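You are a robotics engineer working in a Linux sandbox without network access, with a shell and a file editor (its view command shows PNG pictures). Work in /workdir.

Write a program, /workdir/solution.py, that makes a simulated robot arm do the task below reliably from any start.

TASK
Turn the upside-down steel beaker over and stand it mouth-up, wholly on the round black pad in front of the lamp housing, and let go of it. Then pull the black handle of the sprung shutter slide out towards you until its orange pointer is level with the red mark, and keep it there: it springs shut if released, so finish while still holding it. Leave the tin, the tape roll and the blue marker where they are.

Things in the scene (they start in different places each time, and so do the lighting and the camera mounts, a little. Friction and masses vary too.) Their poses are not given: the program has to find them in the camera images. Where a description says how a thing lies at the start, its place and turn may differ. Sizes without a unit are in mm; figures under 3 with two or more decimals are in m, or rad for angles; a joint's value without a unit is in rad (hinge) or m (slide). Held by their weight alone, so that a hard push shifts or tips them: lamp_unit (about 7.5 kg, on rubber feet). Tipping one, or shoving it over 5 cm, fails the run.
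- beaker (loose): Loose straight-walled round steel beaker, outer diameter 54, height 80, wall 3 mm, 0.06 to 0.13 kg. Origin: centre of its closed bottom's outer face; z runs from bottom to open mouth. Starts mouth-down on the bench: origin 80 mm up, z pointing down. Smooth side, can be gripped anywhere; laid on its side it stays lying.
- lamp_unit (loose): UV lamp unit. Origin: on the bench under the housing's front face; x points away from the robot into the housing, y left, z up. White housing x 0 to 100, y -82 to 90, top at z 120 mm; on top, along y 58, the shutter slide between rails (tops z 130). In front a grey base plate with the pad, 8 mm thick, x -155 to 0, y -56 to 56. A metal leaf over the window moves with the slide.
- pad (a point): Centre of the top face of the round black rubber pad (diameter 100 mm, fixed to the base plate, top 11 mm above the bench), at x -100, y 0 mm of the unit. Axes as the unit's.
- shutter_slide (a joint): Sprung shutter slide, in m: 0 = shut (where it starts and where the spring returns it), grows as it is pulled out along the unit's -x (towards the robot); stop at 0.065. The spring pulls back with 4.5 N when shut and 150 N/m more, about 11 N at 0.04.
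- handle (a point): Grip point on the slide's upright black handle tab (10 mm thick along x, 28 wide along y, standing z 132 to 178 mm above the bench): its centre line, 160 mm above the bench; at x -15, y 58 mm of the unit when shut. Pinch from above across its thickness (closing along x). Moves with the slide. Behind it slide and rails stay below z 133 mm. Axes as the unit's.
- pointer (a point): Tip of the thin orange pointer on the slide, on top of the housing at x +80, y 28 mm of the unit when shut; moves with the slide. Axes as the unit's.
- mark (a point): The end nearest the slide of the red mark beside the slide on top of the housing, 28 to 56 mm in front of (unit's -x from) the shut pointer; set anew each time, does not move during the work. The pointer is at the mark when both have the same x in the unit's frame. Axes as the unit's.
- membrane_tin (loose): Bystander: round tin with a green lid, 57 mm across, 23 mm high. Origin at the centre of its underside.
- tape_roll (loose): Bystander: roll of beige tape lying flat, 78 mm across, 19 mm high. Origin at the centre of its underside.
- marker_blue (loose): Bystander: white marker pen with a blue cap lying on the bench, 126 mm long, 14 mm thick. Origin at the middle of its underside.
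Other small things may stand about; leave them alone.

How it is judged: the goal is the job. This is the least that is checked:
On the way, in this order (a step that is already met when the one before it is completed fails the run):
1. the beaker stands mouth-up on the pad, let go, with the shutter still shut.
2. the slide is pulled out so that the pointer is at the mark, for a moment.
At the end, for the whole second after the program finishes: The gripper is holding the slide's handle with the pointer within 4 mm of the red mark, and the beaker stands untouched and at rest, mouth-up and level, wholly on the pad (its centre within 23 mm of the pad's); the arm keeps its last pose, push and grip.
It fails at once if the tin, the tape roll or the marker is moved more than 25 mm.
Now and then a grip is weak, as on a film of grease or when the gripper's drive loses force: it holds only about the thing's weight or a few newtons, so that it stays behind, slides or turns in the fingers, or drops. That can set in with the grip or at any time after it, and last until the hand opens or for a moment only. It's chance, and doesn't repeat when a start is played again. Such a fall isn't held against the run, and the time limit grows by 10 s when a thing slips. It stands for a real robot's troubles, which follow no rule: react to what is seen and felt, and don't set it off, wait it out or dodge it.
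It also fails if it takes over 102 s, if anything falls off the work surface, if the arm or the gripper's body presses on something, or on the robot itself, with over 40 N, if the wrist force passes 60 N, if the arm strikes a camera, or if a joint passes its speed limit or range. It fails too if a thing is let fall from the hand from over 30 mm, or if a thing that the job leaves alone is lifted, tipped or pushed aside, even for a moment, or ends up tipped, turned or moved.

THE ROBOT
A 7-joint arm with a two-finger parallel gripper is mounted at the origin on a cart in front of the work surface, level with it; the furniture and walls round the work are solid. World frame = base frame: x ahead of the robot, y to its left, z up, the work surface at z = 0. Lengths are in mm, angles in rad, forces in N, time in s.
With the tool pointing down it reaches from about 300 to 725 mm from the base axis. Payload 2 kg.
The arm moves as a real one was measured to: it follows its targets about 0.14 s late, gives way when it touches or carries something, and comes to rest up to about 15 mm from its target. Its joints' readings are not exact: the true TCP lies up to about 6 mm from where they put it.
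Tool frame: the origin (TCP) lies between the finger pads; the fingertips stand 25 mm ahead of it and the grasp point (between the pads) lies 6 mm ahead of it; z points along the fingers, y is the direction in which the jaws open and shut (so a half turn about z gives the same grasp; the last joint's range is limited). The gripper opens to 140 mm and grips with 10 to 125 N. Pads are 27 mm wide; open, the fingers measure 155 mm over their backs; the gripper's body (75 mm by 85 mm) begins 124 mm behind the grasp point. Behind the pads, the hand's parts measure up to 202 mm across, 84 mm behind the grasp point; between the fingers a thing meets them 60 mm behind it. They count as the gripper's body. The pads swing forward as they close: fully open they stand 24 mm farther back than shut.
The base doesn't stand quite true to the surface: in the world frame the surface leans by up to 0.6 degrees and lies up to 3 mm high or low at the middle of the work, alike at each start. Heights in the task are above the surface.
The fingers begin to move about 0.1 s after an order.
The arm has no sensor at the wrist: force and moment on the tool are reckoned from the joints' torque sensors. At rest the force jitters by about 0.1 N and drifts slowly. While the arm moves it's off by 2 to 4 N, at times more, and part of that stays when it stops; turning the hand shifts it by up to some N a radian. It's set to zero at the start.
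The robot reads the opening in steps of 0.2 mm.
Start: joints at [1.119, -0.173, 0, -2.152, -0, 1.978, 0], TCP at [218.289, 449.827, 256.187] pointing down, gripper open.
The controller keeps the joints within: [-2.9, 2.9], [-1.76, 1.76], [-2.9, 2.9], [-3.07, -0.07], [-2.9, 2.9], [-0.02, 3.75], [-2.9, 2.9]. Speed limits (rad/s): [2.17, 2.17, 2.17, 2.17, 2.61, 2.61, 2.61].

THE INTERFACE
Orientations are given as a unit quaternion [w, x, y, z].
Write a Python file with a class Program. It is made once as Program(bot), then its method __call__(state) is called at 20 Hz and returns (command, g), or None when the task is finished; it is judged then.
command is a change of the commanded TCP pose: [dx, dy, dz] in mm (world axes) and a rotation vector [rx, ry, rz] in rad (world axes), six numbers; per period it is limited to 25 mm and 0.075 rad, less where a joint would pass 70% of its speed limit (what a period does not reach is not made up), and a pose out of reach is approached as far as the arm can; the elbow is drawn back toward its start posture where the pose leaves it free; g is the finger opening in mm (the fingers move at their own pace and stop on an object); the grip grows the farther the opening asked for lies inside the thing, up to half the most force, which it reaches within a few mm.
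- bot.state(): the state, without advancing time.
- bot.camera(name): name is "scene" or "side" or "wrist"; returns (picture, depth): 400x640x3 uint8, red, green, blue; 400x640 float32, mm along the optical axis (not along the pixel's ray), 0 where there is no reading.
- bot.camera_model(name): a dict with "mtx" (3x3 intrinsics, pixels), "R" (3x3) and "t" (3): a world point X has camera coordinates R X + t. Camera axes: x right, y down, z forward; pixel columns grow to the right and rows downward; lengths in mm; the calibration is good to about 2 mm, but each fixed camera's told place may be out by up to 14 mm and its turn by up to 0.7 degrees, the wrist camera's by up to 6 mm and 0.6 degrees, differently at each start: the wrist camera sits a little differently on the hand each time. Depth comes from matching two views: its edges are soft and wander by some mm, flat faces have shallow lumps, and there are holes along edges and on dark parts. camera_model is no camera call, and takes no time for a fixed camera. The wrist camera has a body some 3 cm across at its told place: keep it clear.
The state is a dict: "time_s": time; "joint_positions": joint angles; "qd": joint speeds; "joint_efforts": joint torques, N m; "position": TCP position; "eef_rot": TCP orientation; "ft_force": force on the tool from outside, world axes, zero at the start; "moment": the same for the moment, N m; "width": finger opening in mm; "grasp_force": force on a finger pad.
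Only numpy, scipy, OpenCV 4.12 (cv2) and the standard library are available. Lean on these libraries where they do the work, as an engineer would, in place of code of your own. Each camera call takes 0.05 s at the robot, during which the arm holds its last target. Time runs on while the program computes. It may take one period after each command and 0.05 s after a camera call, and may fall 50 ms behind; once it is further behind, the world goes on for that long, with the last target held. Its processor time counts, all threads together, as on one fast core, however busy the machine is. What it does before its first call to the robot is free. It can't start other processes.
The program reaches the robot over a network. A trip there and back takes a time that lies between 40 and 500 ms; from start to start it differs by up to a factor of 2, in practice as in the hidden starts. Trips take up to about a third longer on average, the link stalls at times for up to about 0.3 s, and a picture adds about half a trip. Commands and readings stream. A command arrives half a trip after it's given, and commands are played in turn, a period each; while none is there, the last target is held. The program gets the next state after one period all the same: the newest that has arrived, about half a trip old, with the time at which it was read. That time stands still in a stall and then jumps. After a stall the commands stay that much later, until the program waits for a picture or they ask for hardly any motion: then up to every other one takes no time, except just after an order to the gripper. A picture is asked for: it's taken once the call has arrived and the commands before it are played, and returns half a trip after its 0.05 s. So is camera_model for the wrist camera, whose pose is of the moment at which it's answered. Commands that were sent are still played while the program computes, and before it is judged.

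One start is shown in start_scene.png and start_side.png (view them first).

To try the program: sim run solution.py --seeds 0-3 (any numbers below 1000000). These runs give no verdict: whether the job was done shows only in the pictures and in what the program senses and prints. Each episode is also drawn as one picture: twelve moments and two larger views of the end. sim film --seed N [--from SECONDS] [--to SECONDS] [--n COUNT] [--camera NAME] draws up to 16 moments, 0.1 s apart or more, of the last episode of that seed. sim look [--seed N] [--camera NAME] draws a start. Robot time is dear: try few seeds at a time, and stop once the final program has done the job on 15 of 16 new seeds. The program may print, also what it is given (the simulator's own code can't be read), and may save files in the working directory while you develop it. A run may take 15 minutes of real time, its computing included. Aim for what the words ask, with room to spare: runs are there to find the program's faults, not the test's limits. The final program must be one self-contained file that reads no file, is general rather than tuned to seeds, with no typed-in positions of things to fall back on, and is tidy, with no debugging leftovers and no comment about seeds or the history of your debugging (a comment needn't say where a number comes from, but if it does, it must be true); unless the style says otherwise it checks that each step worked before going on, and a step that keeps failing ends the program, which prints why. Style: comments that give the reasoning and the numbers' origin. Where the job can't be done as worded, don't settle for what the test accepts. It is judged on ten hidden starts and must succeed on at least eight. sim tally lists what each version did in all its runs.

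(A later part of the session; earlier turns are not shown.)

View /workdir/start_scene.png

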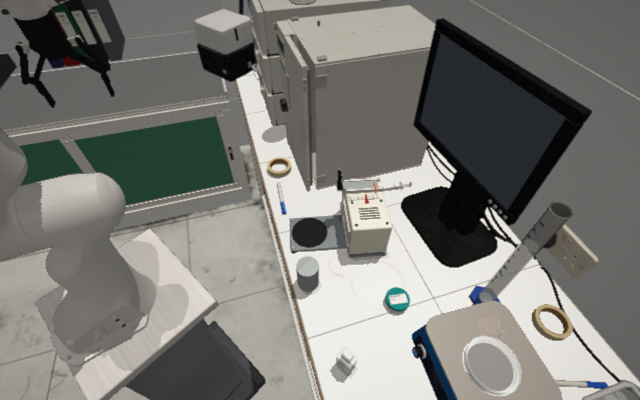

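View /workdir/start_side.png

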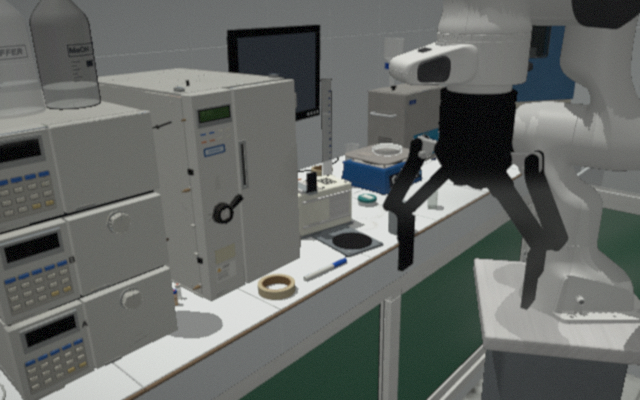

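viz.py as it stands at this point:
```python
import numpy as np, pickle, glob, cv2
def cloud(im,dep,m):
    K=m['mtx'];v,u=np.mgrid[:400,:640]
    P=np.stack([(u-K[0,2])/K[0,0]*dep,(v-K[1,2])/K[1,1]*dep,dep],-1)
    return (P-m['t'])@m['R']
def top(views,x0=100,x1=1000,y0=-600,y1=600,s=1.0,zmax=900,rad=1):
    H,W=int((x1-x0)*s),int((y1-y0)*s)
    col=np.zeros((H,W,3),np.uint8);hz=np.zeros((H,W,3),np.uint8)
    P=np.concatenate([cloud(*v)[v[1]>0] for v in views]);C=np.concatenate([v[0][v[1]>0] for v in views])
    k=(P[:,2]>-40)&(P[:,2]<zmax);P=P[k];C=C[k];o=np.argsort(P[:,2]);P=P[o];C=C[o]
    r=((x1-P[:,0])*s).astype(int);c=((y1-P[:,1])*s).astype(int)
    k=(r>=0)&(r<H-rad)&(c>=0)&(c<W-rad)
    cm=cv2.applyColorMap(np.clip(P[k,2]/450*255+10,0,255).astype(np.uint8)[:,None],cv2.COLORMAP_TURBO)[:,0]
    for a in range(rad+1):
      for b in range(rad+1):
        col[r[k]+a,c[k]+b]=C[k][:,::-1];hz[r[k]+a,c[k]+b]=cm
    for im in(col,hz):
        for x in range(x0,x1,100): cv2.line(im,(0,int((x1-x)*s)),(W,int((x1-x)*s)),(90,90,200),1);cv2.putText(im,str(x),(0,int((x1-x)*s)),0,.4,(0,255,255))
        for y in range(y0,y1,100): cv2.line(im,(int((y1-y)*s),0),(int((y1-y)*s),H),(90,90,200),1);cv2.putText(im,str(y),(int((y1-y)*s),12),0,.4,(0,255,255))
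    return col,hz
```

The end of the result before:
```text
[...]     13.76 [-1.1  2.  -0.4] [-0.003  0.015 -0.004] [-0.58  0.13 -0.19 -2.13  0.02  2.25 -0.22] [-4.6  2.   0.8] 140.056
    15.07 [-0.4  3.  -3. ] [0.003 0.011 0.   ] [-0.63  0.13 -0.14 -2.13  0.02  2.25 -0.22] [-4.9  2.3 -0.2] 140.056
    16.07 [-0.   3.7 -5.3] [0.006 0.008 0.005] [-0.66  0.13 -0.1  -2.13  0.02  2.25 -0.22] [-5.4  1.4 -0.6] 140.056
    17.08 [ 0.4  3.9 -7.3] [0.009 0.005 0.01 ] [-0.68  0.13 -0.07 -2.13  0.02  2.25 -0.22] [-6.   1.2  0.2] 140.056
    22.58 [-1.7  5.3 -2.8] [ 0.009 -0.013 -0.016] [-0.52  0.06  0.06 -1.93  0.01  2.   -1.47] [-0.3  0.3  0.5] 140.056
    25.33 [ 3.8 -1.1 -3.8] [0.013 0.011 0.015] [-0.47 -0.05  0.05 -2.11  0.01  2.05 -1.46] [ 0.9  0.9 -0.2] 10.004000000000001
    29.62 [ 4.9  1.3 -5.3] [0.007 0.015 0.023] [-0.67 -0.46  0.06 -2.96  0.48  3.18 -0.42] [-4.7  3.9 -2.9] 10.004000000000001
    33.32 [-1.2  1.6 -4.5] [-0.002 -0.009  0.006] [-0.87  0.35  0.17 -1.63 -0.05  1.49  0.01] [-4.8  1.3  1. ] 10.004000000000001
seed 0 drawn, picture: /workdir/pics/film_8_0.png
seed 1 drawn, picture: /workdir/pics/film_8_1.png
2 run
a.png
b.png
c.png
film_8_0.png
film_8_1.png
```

```bash
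cd /workdir; python3 - <<'E'
from viz import *
log,V=pickle.load(open(sorted(glob.glob('data/p1*'))[0],'rb'))
print([(i,v[0]) for i,v in enumerate(V)])
def grid(L,n=3):
    L=L+[L[0]*0]*(-len(L)%n)
    return np.vstack([np.hstack(L[i:i+n]) for i in range(0,len(L),n)])
W=[v for v in V if v[0]=='wrist']
cv2.imwrite('pics/a.png',grid([v[1][0][...,::-1] for v in W[1:]]+[cv2.applyColorMap(np.clip(v[1][1]/2,0,255).astype(np.uint8),cv2.COLORMAP_TURBO) for v in W[4:7]]))
cv2.imwrite('pics/b.png',grid([v[1][0][...,::-1] for v in V if v[0]!='wrist']))
np.set_printoptions(suppress=True,linewidth=200)
for st,p,R,g in log[60:330:3]: print(round(st['time_s'],2),p.round(1),(st['position']-p).round(1),st['ft_force'].round(1),st['width'],round(st['grasp_force'],1),st['joint_positions'].round(3))
E
```

View /workdir/pics/a.png

View /workdir/pics/b.png

```text
[(0, 'scene'), (1, 'side'), (2, 'wrist'), (3, 'side'), (4, 'wrist'), (5, 'side'), (6, 'wrist'), (7, 'side'), (8, 'wrist'), (9, 'wrist'), (10, 'scene'), (11, 'wrist'), (12, 'wrist'), (13, 'scene'), (14, 'side'), (15, 'wrist'), (16, 'wrist'), (17, 'scene'), (18, 'side'), (19, 'wrist'), (20, 'scene'), (21, 'side')]
4.64 [218.7 449.8 256. ] [ 0. -0. -0.] [-0.4  0.3  0.2] 0.0 0.0 [ 1.119 -0.172 -0.001 -2.151  0.     1.978  0.   ]
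4.79 [218.7 449.8 256. ] [0. 0. 0.] [-0.4  0.5  0.2] 0.0 0.0 [ 1.119 -0.172 -0.001 -2.151 -0.     1.978 -0.   ]
4.93 [218.7 449.8 256. ] [ 0. -0. -0.] [-0.4  0.4  0.3] 0.0 0.0 [ 1.119 -0.172 -0.001 -2.151  0.     1.978 -0.   ]
5.09 [218.7 449.8 256. ] [-0. -0. -0.] [-0.4  0.3  0.3] 0.0 0.0 [ 1.119 -0.172 -0.001 -2.151 -0.     1.978 -0.   ]
5.24 [219.  449.2 256. ] [-0.3  0.6 -0. ] [-0.6  0.4  0.3] 0.0 0.0 [ 1.119 -0.172 -0.001 -2.151  0.     1.978 -0.   ]
5.88 [222.9 440.  256.4] [-4.2  9.8 -0.3] [-0.5  0.2  0.3] 0.0 0.0 [ 1.119 -0.172 -0.001 -2.151 -0.     1.978 -0.   ]
6.03 [231.3 420.4 257. ] [-11.6  28.8  -1.2] [-0.9  0.4  0.7] 26.568 0.0 [ 1.119 -0.172 -0.003 -2.151  0.     1.978  0.   ]
6.18 [243.8 391.3 258.1] [-19.7  53.9  -4. ] [-1.7  1.3  0.2] 63.96 0.0 [ 1.118 -0.173 -0.014 -2.156 -0.     1.978  0.002]
6.33 [259.6 354.4 259.4] [-25.6  77.1  -8. ] [-1.7  2.8 -0.3] 101.51599999999999 0.0 [ 1.104 -0.188 -0.031 -2.177 -0.     1.978  0.015]
6.47 [277.9 311.7 260.8] [-30.3  95.2  -9.3] [ 1.3  1.6 -0.8] 136.94 0.0 [ 1.074 -0.228 -0.053 -2.218 -0.001  1.974  0.034]
6.62 [297.6 265.6 262.5] [-32.9 106.5  -8. ] [-0.2  1.5  0. ] 140.056 0.0 [ 1.032 -0.289 -0.08  -2.27  -0.013  1.964  0.058]
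6.78 [317.8 218.6 264.1] [-31.1 104.   -5.8] [-0.3  1.4  0.3] 140.056 0.0 [ 0.968 -0.371 -0.118 -2.335 -0.035  1.948  0.088]
6.93 [337.1 173.4 265.7] [-30.4 100.7  -4.9] [0.3 1.  0.1] 140.056 0.0 [ 0.898 -0.44  -0.155 -2.386 -0.06   1.933  0.111]
7.08 [354.7 132.4 267.1] [-28.3  92.8  -4.6] [-1.8 -0.5 -0.2] 140.056 0.0 [ 0.819 -0.495 -0.194 -2.424 -0.086  1.92   0.128]
7.23 [369.5  97.9 268.3] [-24.7  80.8  -4.4] [-1.4 -0.2  0.1] 140.056 0.0 [ 0.737 -0.531 -0.231 -2.444 -0.111  1.911  0.139]
7.38 [380.7  71.8 269.2] [-19.4  65.3  -4.2] [-1.8 -1.2  0.7] 140.056 0.0 [ 0.658 -0.546 -0.263 -2.449 -0.129  1.907  0.143]
7.53 [387.6  55.5 269.8] [-14.7  46.6  -5.6] [-2.5  0.1 -0.1] 140.056 0.0 [ 0.589 -0.548 -0.286 -2.449 -0.14   1.907  0.145]
7.68 [390.  50. 270.] [-10.8  25.9  -6.6] [-1.4 -0.7  0.2] 140.056 0.0 [ 0.533 -0.548 -0.3   -2.449 -0.145  1.907  0.145]
7.83 [390.6  44.8 269.4] [-7.6 15.7 -5.1] [-2.4 -0.   0.8] 140.056 0.0 [ 0.494 -0.548 -0.302 -2.446 -0.145  1.907  0.145]
7.98 [392.2  29.3 267.8] [-7.3 23.1 -2.3] [-1.7 -0.9  0.8] 140.056 0.0 [ 0.471 -0.548 -0.3   -2.444 -0.145  1.907  0.145]
8.12 [394.8   4.5 265.2] [-9.2 42.9  0.7] [-2.1  0.8  0.9] 140.056 0.0 [ 0.453 -0.548 -0.293 -2.444 -0.145  1.907  0.145]
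8.26 [398.2 -28.3 261.8] [-11.4  65.3   4.3] [-3.6  1.3  0.3] 140.056 0.0 [ 0.424 -0.548 -0.291 -2.444 -0.145  1.907  0.145]
8.43 [402.3 -67.3 257.7] [-12.4  79.3   7.6] [-3.5  1.9 -1. ] 140.056 0.0 [ 0.364 -0.545 -0.295 -2.444 -0.146  1.913  0.14 ]
8.58 [ 406.9 -110.3  253.1] [-13.4  90.1   8.5] [-3.5  1.2 -0.1] 140.056 0.0 [ 0.302 -0.536 -0.316 -2.444 -0.154  1.926  0.122]
8.72 [ 411.6 -154.9  248.4] [-15.2  98.5   7.9] [-3.6  1.7 -0.9] 140.056 0.0 [ 0.24  -0.518 -0.346 -2.441 -0.162  1.946  0.099]
8.88 [ 416.2 -198.7  243.8] [-15.9  98.3   7.7] [-4.1  1.1  0.4] 140.056 0.0 [ 0.171 -0.482 -0.384 -2.421 -0.166  1.969  0.07 ]
9.03 [ 420.4 -239.3  239.6] [-16.1  96.7   8.2] [-3.7 -0.1 -0.9] 140.056 0.0 [ 0.112 -0.433 -0.418 -2.387 -0.166  1.989  0.045]
9.16 [ 424.1 -274.4  235.9] [-16.7  90.7   8.4] [-3.6  0.   1.1] 140.056 0.0 [ 0.062 -0.375 -0.449 -2.345 -0.165  2.008  0.023]
9.32 [ 427.1 -302.   232.9] [-16.   72.2   6.7] [-4.8  2.4  0.5] 140.056 0.0 [ 0.004 -0.293 -0.479 -2.282 -0.146  2.025 -0.005]
9.47 [ 429.  -320.7  231. ] [-14.2  56.1   4.8] [-3.6  0.6 -0.1] 140.056 0.0 [-0.044 -0.216 -0.496 -2.222 -0.113  2.035 -0.03 ]
9.63 [ 429.9 -329.4  230.1] [-11.5  35.3   2.1] [-4.8  1.5  0.7] 140.056 0.0 [-0.091 -0.143 -0.5   -2.162 -0.079  2.038 -0.051]
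9.78 [ 430. -330.  230.] [-9.  15.6 -0.8] [-5.9  0.9  0.5] 140.056 0.0 [-0.125 -0.09  -0.5   -2.117 -0.055  2.038 -0.064]
9.92 [ 430. -330.  230.] [-7.3  5.3 -2.6] [-6.   1.1 -0.5] 140.056 0.0 [-0.151 -0.061 -0.49  -2.093 -0.044  2.038 -0.07 ]
10.07 [ 430. -330.  230.] [-5.4  2.6 -3.4] [-5.3  1.1 -0.5] 140.056 0.0 [-0.177 -0.049 -0.466 -2.083 -0.04   2.038 -0.071]
10.23 [ 430. -330.  230.] [-4.4  3.4 -3. ] [-5.   1.1 -0.4] 140.056 0.0 [-0.201 -0.049 -0.44  -2.082 -0.038  2.038 -0.071]
10.38 [ 430. -330.  230.] [-4.3  3.4 -2.7] [-4.9  1.  -0.3] 140.056 0.0 [-0.223 -0.049 -0.418 -2.082 -0.037  2.038 -0.071]
10.53 [ 430. -330.  230.] [-4.4  3.2 -2.5] [-4.7  1.3 -0.4] 140.056 0.0 [-0.245 -0.049 -0.397 -2.082 -0.037  2.038 -0.071]
10.68 [ 430. -330.  230.] [-4.4  3.1 -2.3] [-4.8  1.2 -0.3] 140.056 0.0 [-0.266 -0.049 -0.377 -2.082 -0.036  2.038 -0.071]
11.35 [ 429.3 -331.5  227.6] [-3.7  4.4  0.5] [-4.2  1.2 -0.7] 140.056 0.0 [-0.305 -0.049 -0.337 -2.082 -0.034  2.038 -0.071]
11.5 [ 427.1 -335.7  220.5] [-1.6  8.7  7.6] [-4.2  1.4 -0.4] 140.056 0.0 [-0.309 -0.048 -0.334 -2.082 -0.034  2.038 -0.071]
11.64 [ 423.8 -342.4  209.4] [ 0.8 14.5 17.4] [-3.9  1.5 -0.1] 140.056 0.0 [-0.322 -0.046 -0.324 -2.082 -0.033  2.038 -0.075]
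11.81 [ 419.6 -350.7  195.5] [ 3.3 17.5 26. ] [-4.9  1.3 -0.6] 140.056 0.0 [-0.345 -0.033 -0.312 -2.082 -0.029  2.048 -0.088]
11.95 [ 415. -360.  180.] [ 6.2 19.1 32.6] [-4.   0.9  0.3] 140.056 0.0 [-0.366 -0.015 -0.305 -2.085 -0.023  2.068 -0.104]
12.11 [ 410.4 -369.3  164.5] [ 7.  18.7 33.1] [-4.3  1.   0.5] 140.056 0.0 [-0.392  0.01  -0.298 -2.096 -0.016  2.102 -0.127]
12.26 [ 406.2 -377.6  150.6] [ 6.3 17.6 30.8] [-4.7  1.8  0.7] 140.056 0.0 [-0.418  0.036 -0.293 -2.109 -0.008  2.139 -0.151]
12.41 [ 402.9 -384.3  139.5] [ 4.7 15.  26. ] [-4.8  1.4  0.8] 140.056 0.0 [-0.444  0.062 -0.287 -2.119 -0.     2.174 -0.175]
12.55 [ 400.7 -388.5  132.4] [ 2.7 11.6 20. ] [-4.4  1.8  1.3] 140.056 0.0 [-0.467  0.086 -0.28  -2.126  0.007  2.203 -0.195]
12.71 [ 400. -390.  130.] [ 0.   6.3 10.9] [-4.9  2.4  1.3] 140.056 0.0 [-0.49   0.109 -0.27  -2.129  0.013  2.227 -0.212]
12.85 [ 400. -390.  130.] [-2.   2.2  3.8] [-4.6  2.4  0.6] 140.056 0.0 [-0.508  0.123 -0.26  -2.13   0.015  2.241 -0.221]
13.01 [ 400. -390.  130.] [-2.8  0.6  0.4] [-4.6  1.4  0.4] 140.056 0.0 [-0.524  0.13  -0.247 -2.13   0.016  2.247 -0.224]
13.15 [ 400. -390.  130.] [-2.3  1.   0.2] [-4.7  1.5  0.8] 140.056 0.0 [-0.536  0.13  -0.235 -2.13   0.016  2.248 -0.224]
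13.31 [ 400. -390.  130.] [-1.7  1.5  0. ] [-4.6  1.8  0.8] 140.056 0.0 [-0.547  0.13  -0.223 -2.13   0.016  2.248 -0.224]
13.46 [ 400. -390.  130.] [-1.4  1.7 -0.2] [-4.3  1.9  1. ] 140.056 0.0 [-0.558  0.13  -0.212 -2.13   0.016  2.249 -0.224]
13.6 [ 400. -390.  130.] [-1.3  1.9 -0.3] [-4.4  1.8  1.1] 140.056 0.0 [-0.568  0.13  -0.202 -2.13   0.016  2.249 -0.224]
13.76 [ 400.3 -389.7  130.3] [-1.4  1.7 -0.7] [-4.6  2.   0.8] 140.056 0.0 [-0.578  0.13  -0.191 -2.13   0.016  2.249 -0.224]
14.23 [ 402. -388.  132.] [-2.8  0.3 -2.6] [-4.4  2.1  0.4] 140.056 0.0 [-0.595  0.13  -0.175 -2.13   0.016  2.249 -0.224]
14.38 [ 402. -388.  132.] [-2.1  1.  -2.7] [-5.2  1.7  0.1] 140.056 0.0 [-0.598  0.13  -0.17  -2.13   0.016  2.249 -0.224]
14.53 [ 402. -388.  132.] [-0.9  2.3 -2.8] [-5.3  2.1 -0.3] 140.056 0.0 [-0.603  0.13  -0.162 -2.13   0.016  2.249 -0.224]
14.68 [ 402. -388.  132.] [-0.4  2.9 -2.8] [-5.   2.3 -0.1] 140.056 0.0 [-0.61   0.13  -0.154 -2.13   0.016  2.249 -0.224]
14.83 [ 402. -388.  132.] [-0.4  2.9 -2.9] [-4.9  2.3 -0.1] 140.056 0.0 [-0.617  0.13  -0.147 -2.13   0.016  2.249 -0.224]
14.97 [ 402. -388.  132.] [-0.5  2.9 -3. ] [-4.9  2.2  0. ] 140.056 0.0 [-0.624  0.13  -0.14  -2.13   0.016  2.249 -0.224]
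15.12 [ 403. -387.  133.] [-1.3  2.1 -4.1] [-5.1  1.9  0.2] 140.056 0.0 [-0.631  0.13  -0.134 -2.13   0.016  2.249 -0.224]
15.28 [ 404. -386.  134.] [-2.2  1.3 -5.1] [-5.3  2.  -0.4] 140.056 0.0 [-0.637  0.13  -0.128 -2.13   0.016  2.249 -0.224]
15.43 [ 404. -386.  134.] [-1.2  2.3 -5.2] [-4.7  1.7  0.2] 140.056 0.0 [-0.642  0.13  -0.12  -2.13   0.016  2.249 -0.224]
15.53 [ 404. -386.  134.] [-0.4  3.2 -5.2] [-4.7  1.6 -0.5] 140.056 0.0 [-0.644  0.13  -0.116 -2.13   0.016  2.249 -0.224]
15.73 [ 404. -386.  134.] [ 0.1  3.7 -5.3] [-5.   1.4 -0.7] 140.056 0.0 [-0.65   0.13  -0.109 -2.13   0.016  2.249 -0.224]
15.88 [ 404. -386.  134.] [-0.   3.6 -5.3] [-5.4  1.4 -0.6] 140.056 0.0 [-0.654  0.13  -0.105 -2.13   0.016  2.249 -0.224]
16.03 [ 404. -386.  134.] [-0.   3.7 -5.3] [-5.9  1.2 -0.7] 140.056 0.0 [-0.659  0.13  -0.101 -2.13   0.016  2.249 -0.224]
16.18 [ 405.7 -384.3  135.7] [-1.6  2.1 -7.1] [-5.5  1.3 -0.4] 140.056 0.0 [-0.663  0.13  -0.096 -2.13   0.016  2.249 -0.224]
16.32 [ 406. -384.  136.] [-1.8  2.  -7.4] [-5.5  1.2 -0.4] 140.056 0.0 [-0.667  0.13  -0.092 -2.13   0.016  2.249 -0.224]
16.48 [ 406. -384.  136.] [-0.6  3.1 -7.4] [-5.6  0.7 -0.4] 140.056 0.0 [-0.67   0.13  -0.087 -2.13   0.016  2.249 -0.224]
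16.63 [ 406. -384.  136.] [ 0.4  4.  -7.3] [-5.6  1.5 -0.2] 140.056 0.0 [-0.672  0.13  -0.083 -2.13   0.016  2.249 -0.224]
16.77 [ 406. -384.  136.] [ 0.5  4.1 -7.3] [-5.8  1.2 -0. ] 140.056 0.0 [-0.675  0.13  -0.079 -2.13   0.016  2.249 -0.224]
16.93 [ 406. -384.  136.] [ 0.4  4.  -7.3] [-6.1  1.4 -0.1] 140.056 0.0 [-0.678  0.13  -0.076 -2.13   0.016  2.249 -0.224]
17.08 [ 406.  -383.9  136.3] [ 0.4  3.8 -7.6] [-6.   1.2  0.2] 140.056 0.0 [-0.681  0.13  -0.073 -2.13   0.016  2.249 -0.224]
17.23 [ 405.7 -381.7  140.5] [  0.7   1.7 -11.8] [-6.   1.5  0.4] 140.056 0.0 [-0.684  0.13  -0.07  -2.13   0.016  2.249 -0.224]
17.36 [ 405.2 -377.1  149.4] [  1.4  -2.9 -20.6] [-5.8  1.5  0.1] 140.056 0.0 [-0.686  0.13  -0.068 -2.129  0.016  2.249 -0.224]
17.52 [ 404.5 -370.5  162. ] [  3.3  -9.4 -31.5] [-5.5  1.1 -0.5] 140.056 0.0 [-0.688  0.127 -0.066 -2.129  0.016  2.249 -0.209]
17.68 [ 403.6 -362.6  177.2] [  5.7 -14.7 -39.9] [-5.3  1.9 -0.9] 140.056 0.0 [-0.687  0.113 -0.061 -2.129  0.016  2.239 -0.17 ]
17.82 [ 402.7 -354.2  193.4] [  6.9 -18.1 -45.2] [-4.5  3.2 -0.1] 140.056 0.0 [-0.687  0.09  -0.055 -2.129  0.016  2.216 -0.118]
17.98 [ 401.8 -346.   209.2] [  7.5 -18.9 -45.1] [-6.3  2.  -1. ] 140.056 0.0 [-0.688  0.056 -0.046 -2.129  0.016  2.181 -0.045]
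18.13 [ 401.  -338.9  222.8] [  7.5 -17.6 -41.7] [-4.3  1.4 -0.2] 140.056 0.0 [-0.688  0.019 -0.036 -2.129  0.016  2.144  0.034]
18.27 [ 400.4 -333.6  233. ] [  6.9 -14.8 -36. ] [-4.3  2.1 -0.1] 140.056 0.0 [-0.688 -0.016 -0.027 -2.129  0.016  2.11   0.108]
18.42 [ 400.1 -330.6  238.9] [  5.9 -10.4 -27.8] [-5.9  2.8  0.1] 140.056 0.0 [-0.687 -0.048 -0.018 -2.129  0.016  2.079  0.175]
18.58 [ 400.1 -330.   240. ] [  4.5  -4.2 -16.2] [-4.8  2.7 -0.8] 140.056 0.0 [-0.688 -0.076 -0.01  -2.128  0.016  2.052  0.237]
18.73 [ 401.3 -329.2  240. ] [ 2.5 -1.3 -9.1] [-4.4  1.9 -0.6] 140.056 0.0 [-0.688 -0.091 -0.006 -2.127  0.016  2.037  0.271]
18.88 [ 404.  -327.7  240. ] [-0.5 -1.8 -6.8] [-4.5  2.1 -0.6] 140.056 0.0 [-0.688 -0.096 -0.005 -2.127  0.016  2.033  0.281]
19.02 [ 408.  -325.3  240. ] [-4.2 -3.6 -6.8] [-4.8  1.5 -0.5] 140.056 0.0 [-0.687 -0.096 -0.004 -2.127  0.016  2.032  0.281]
19.18 [ 413.4 -322.2  240. ] [-7.9 -4.8 -6.8] [-4.9  1.4  0.2] 140.056 0.0 [-0.687 -0.096  0.001 -2.127  0.016  2.032  0.264]
19.33 [ 419.9 -318.4  240. ] [-11.6  -5.6  -6.5] [-4.3  1.7 -0.4] 140.056 0.0 [-0.683 -0.096  0.004 -2.127  0.016  2.032  0.211]
```

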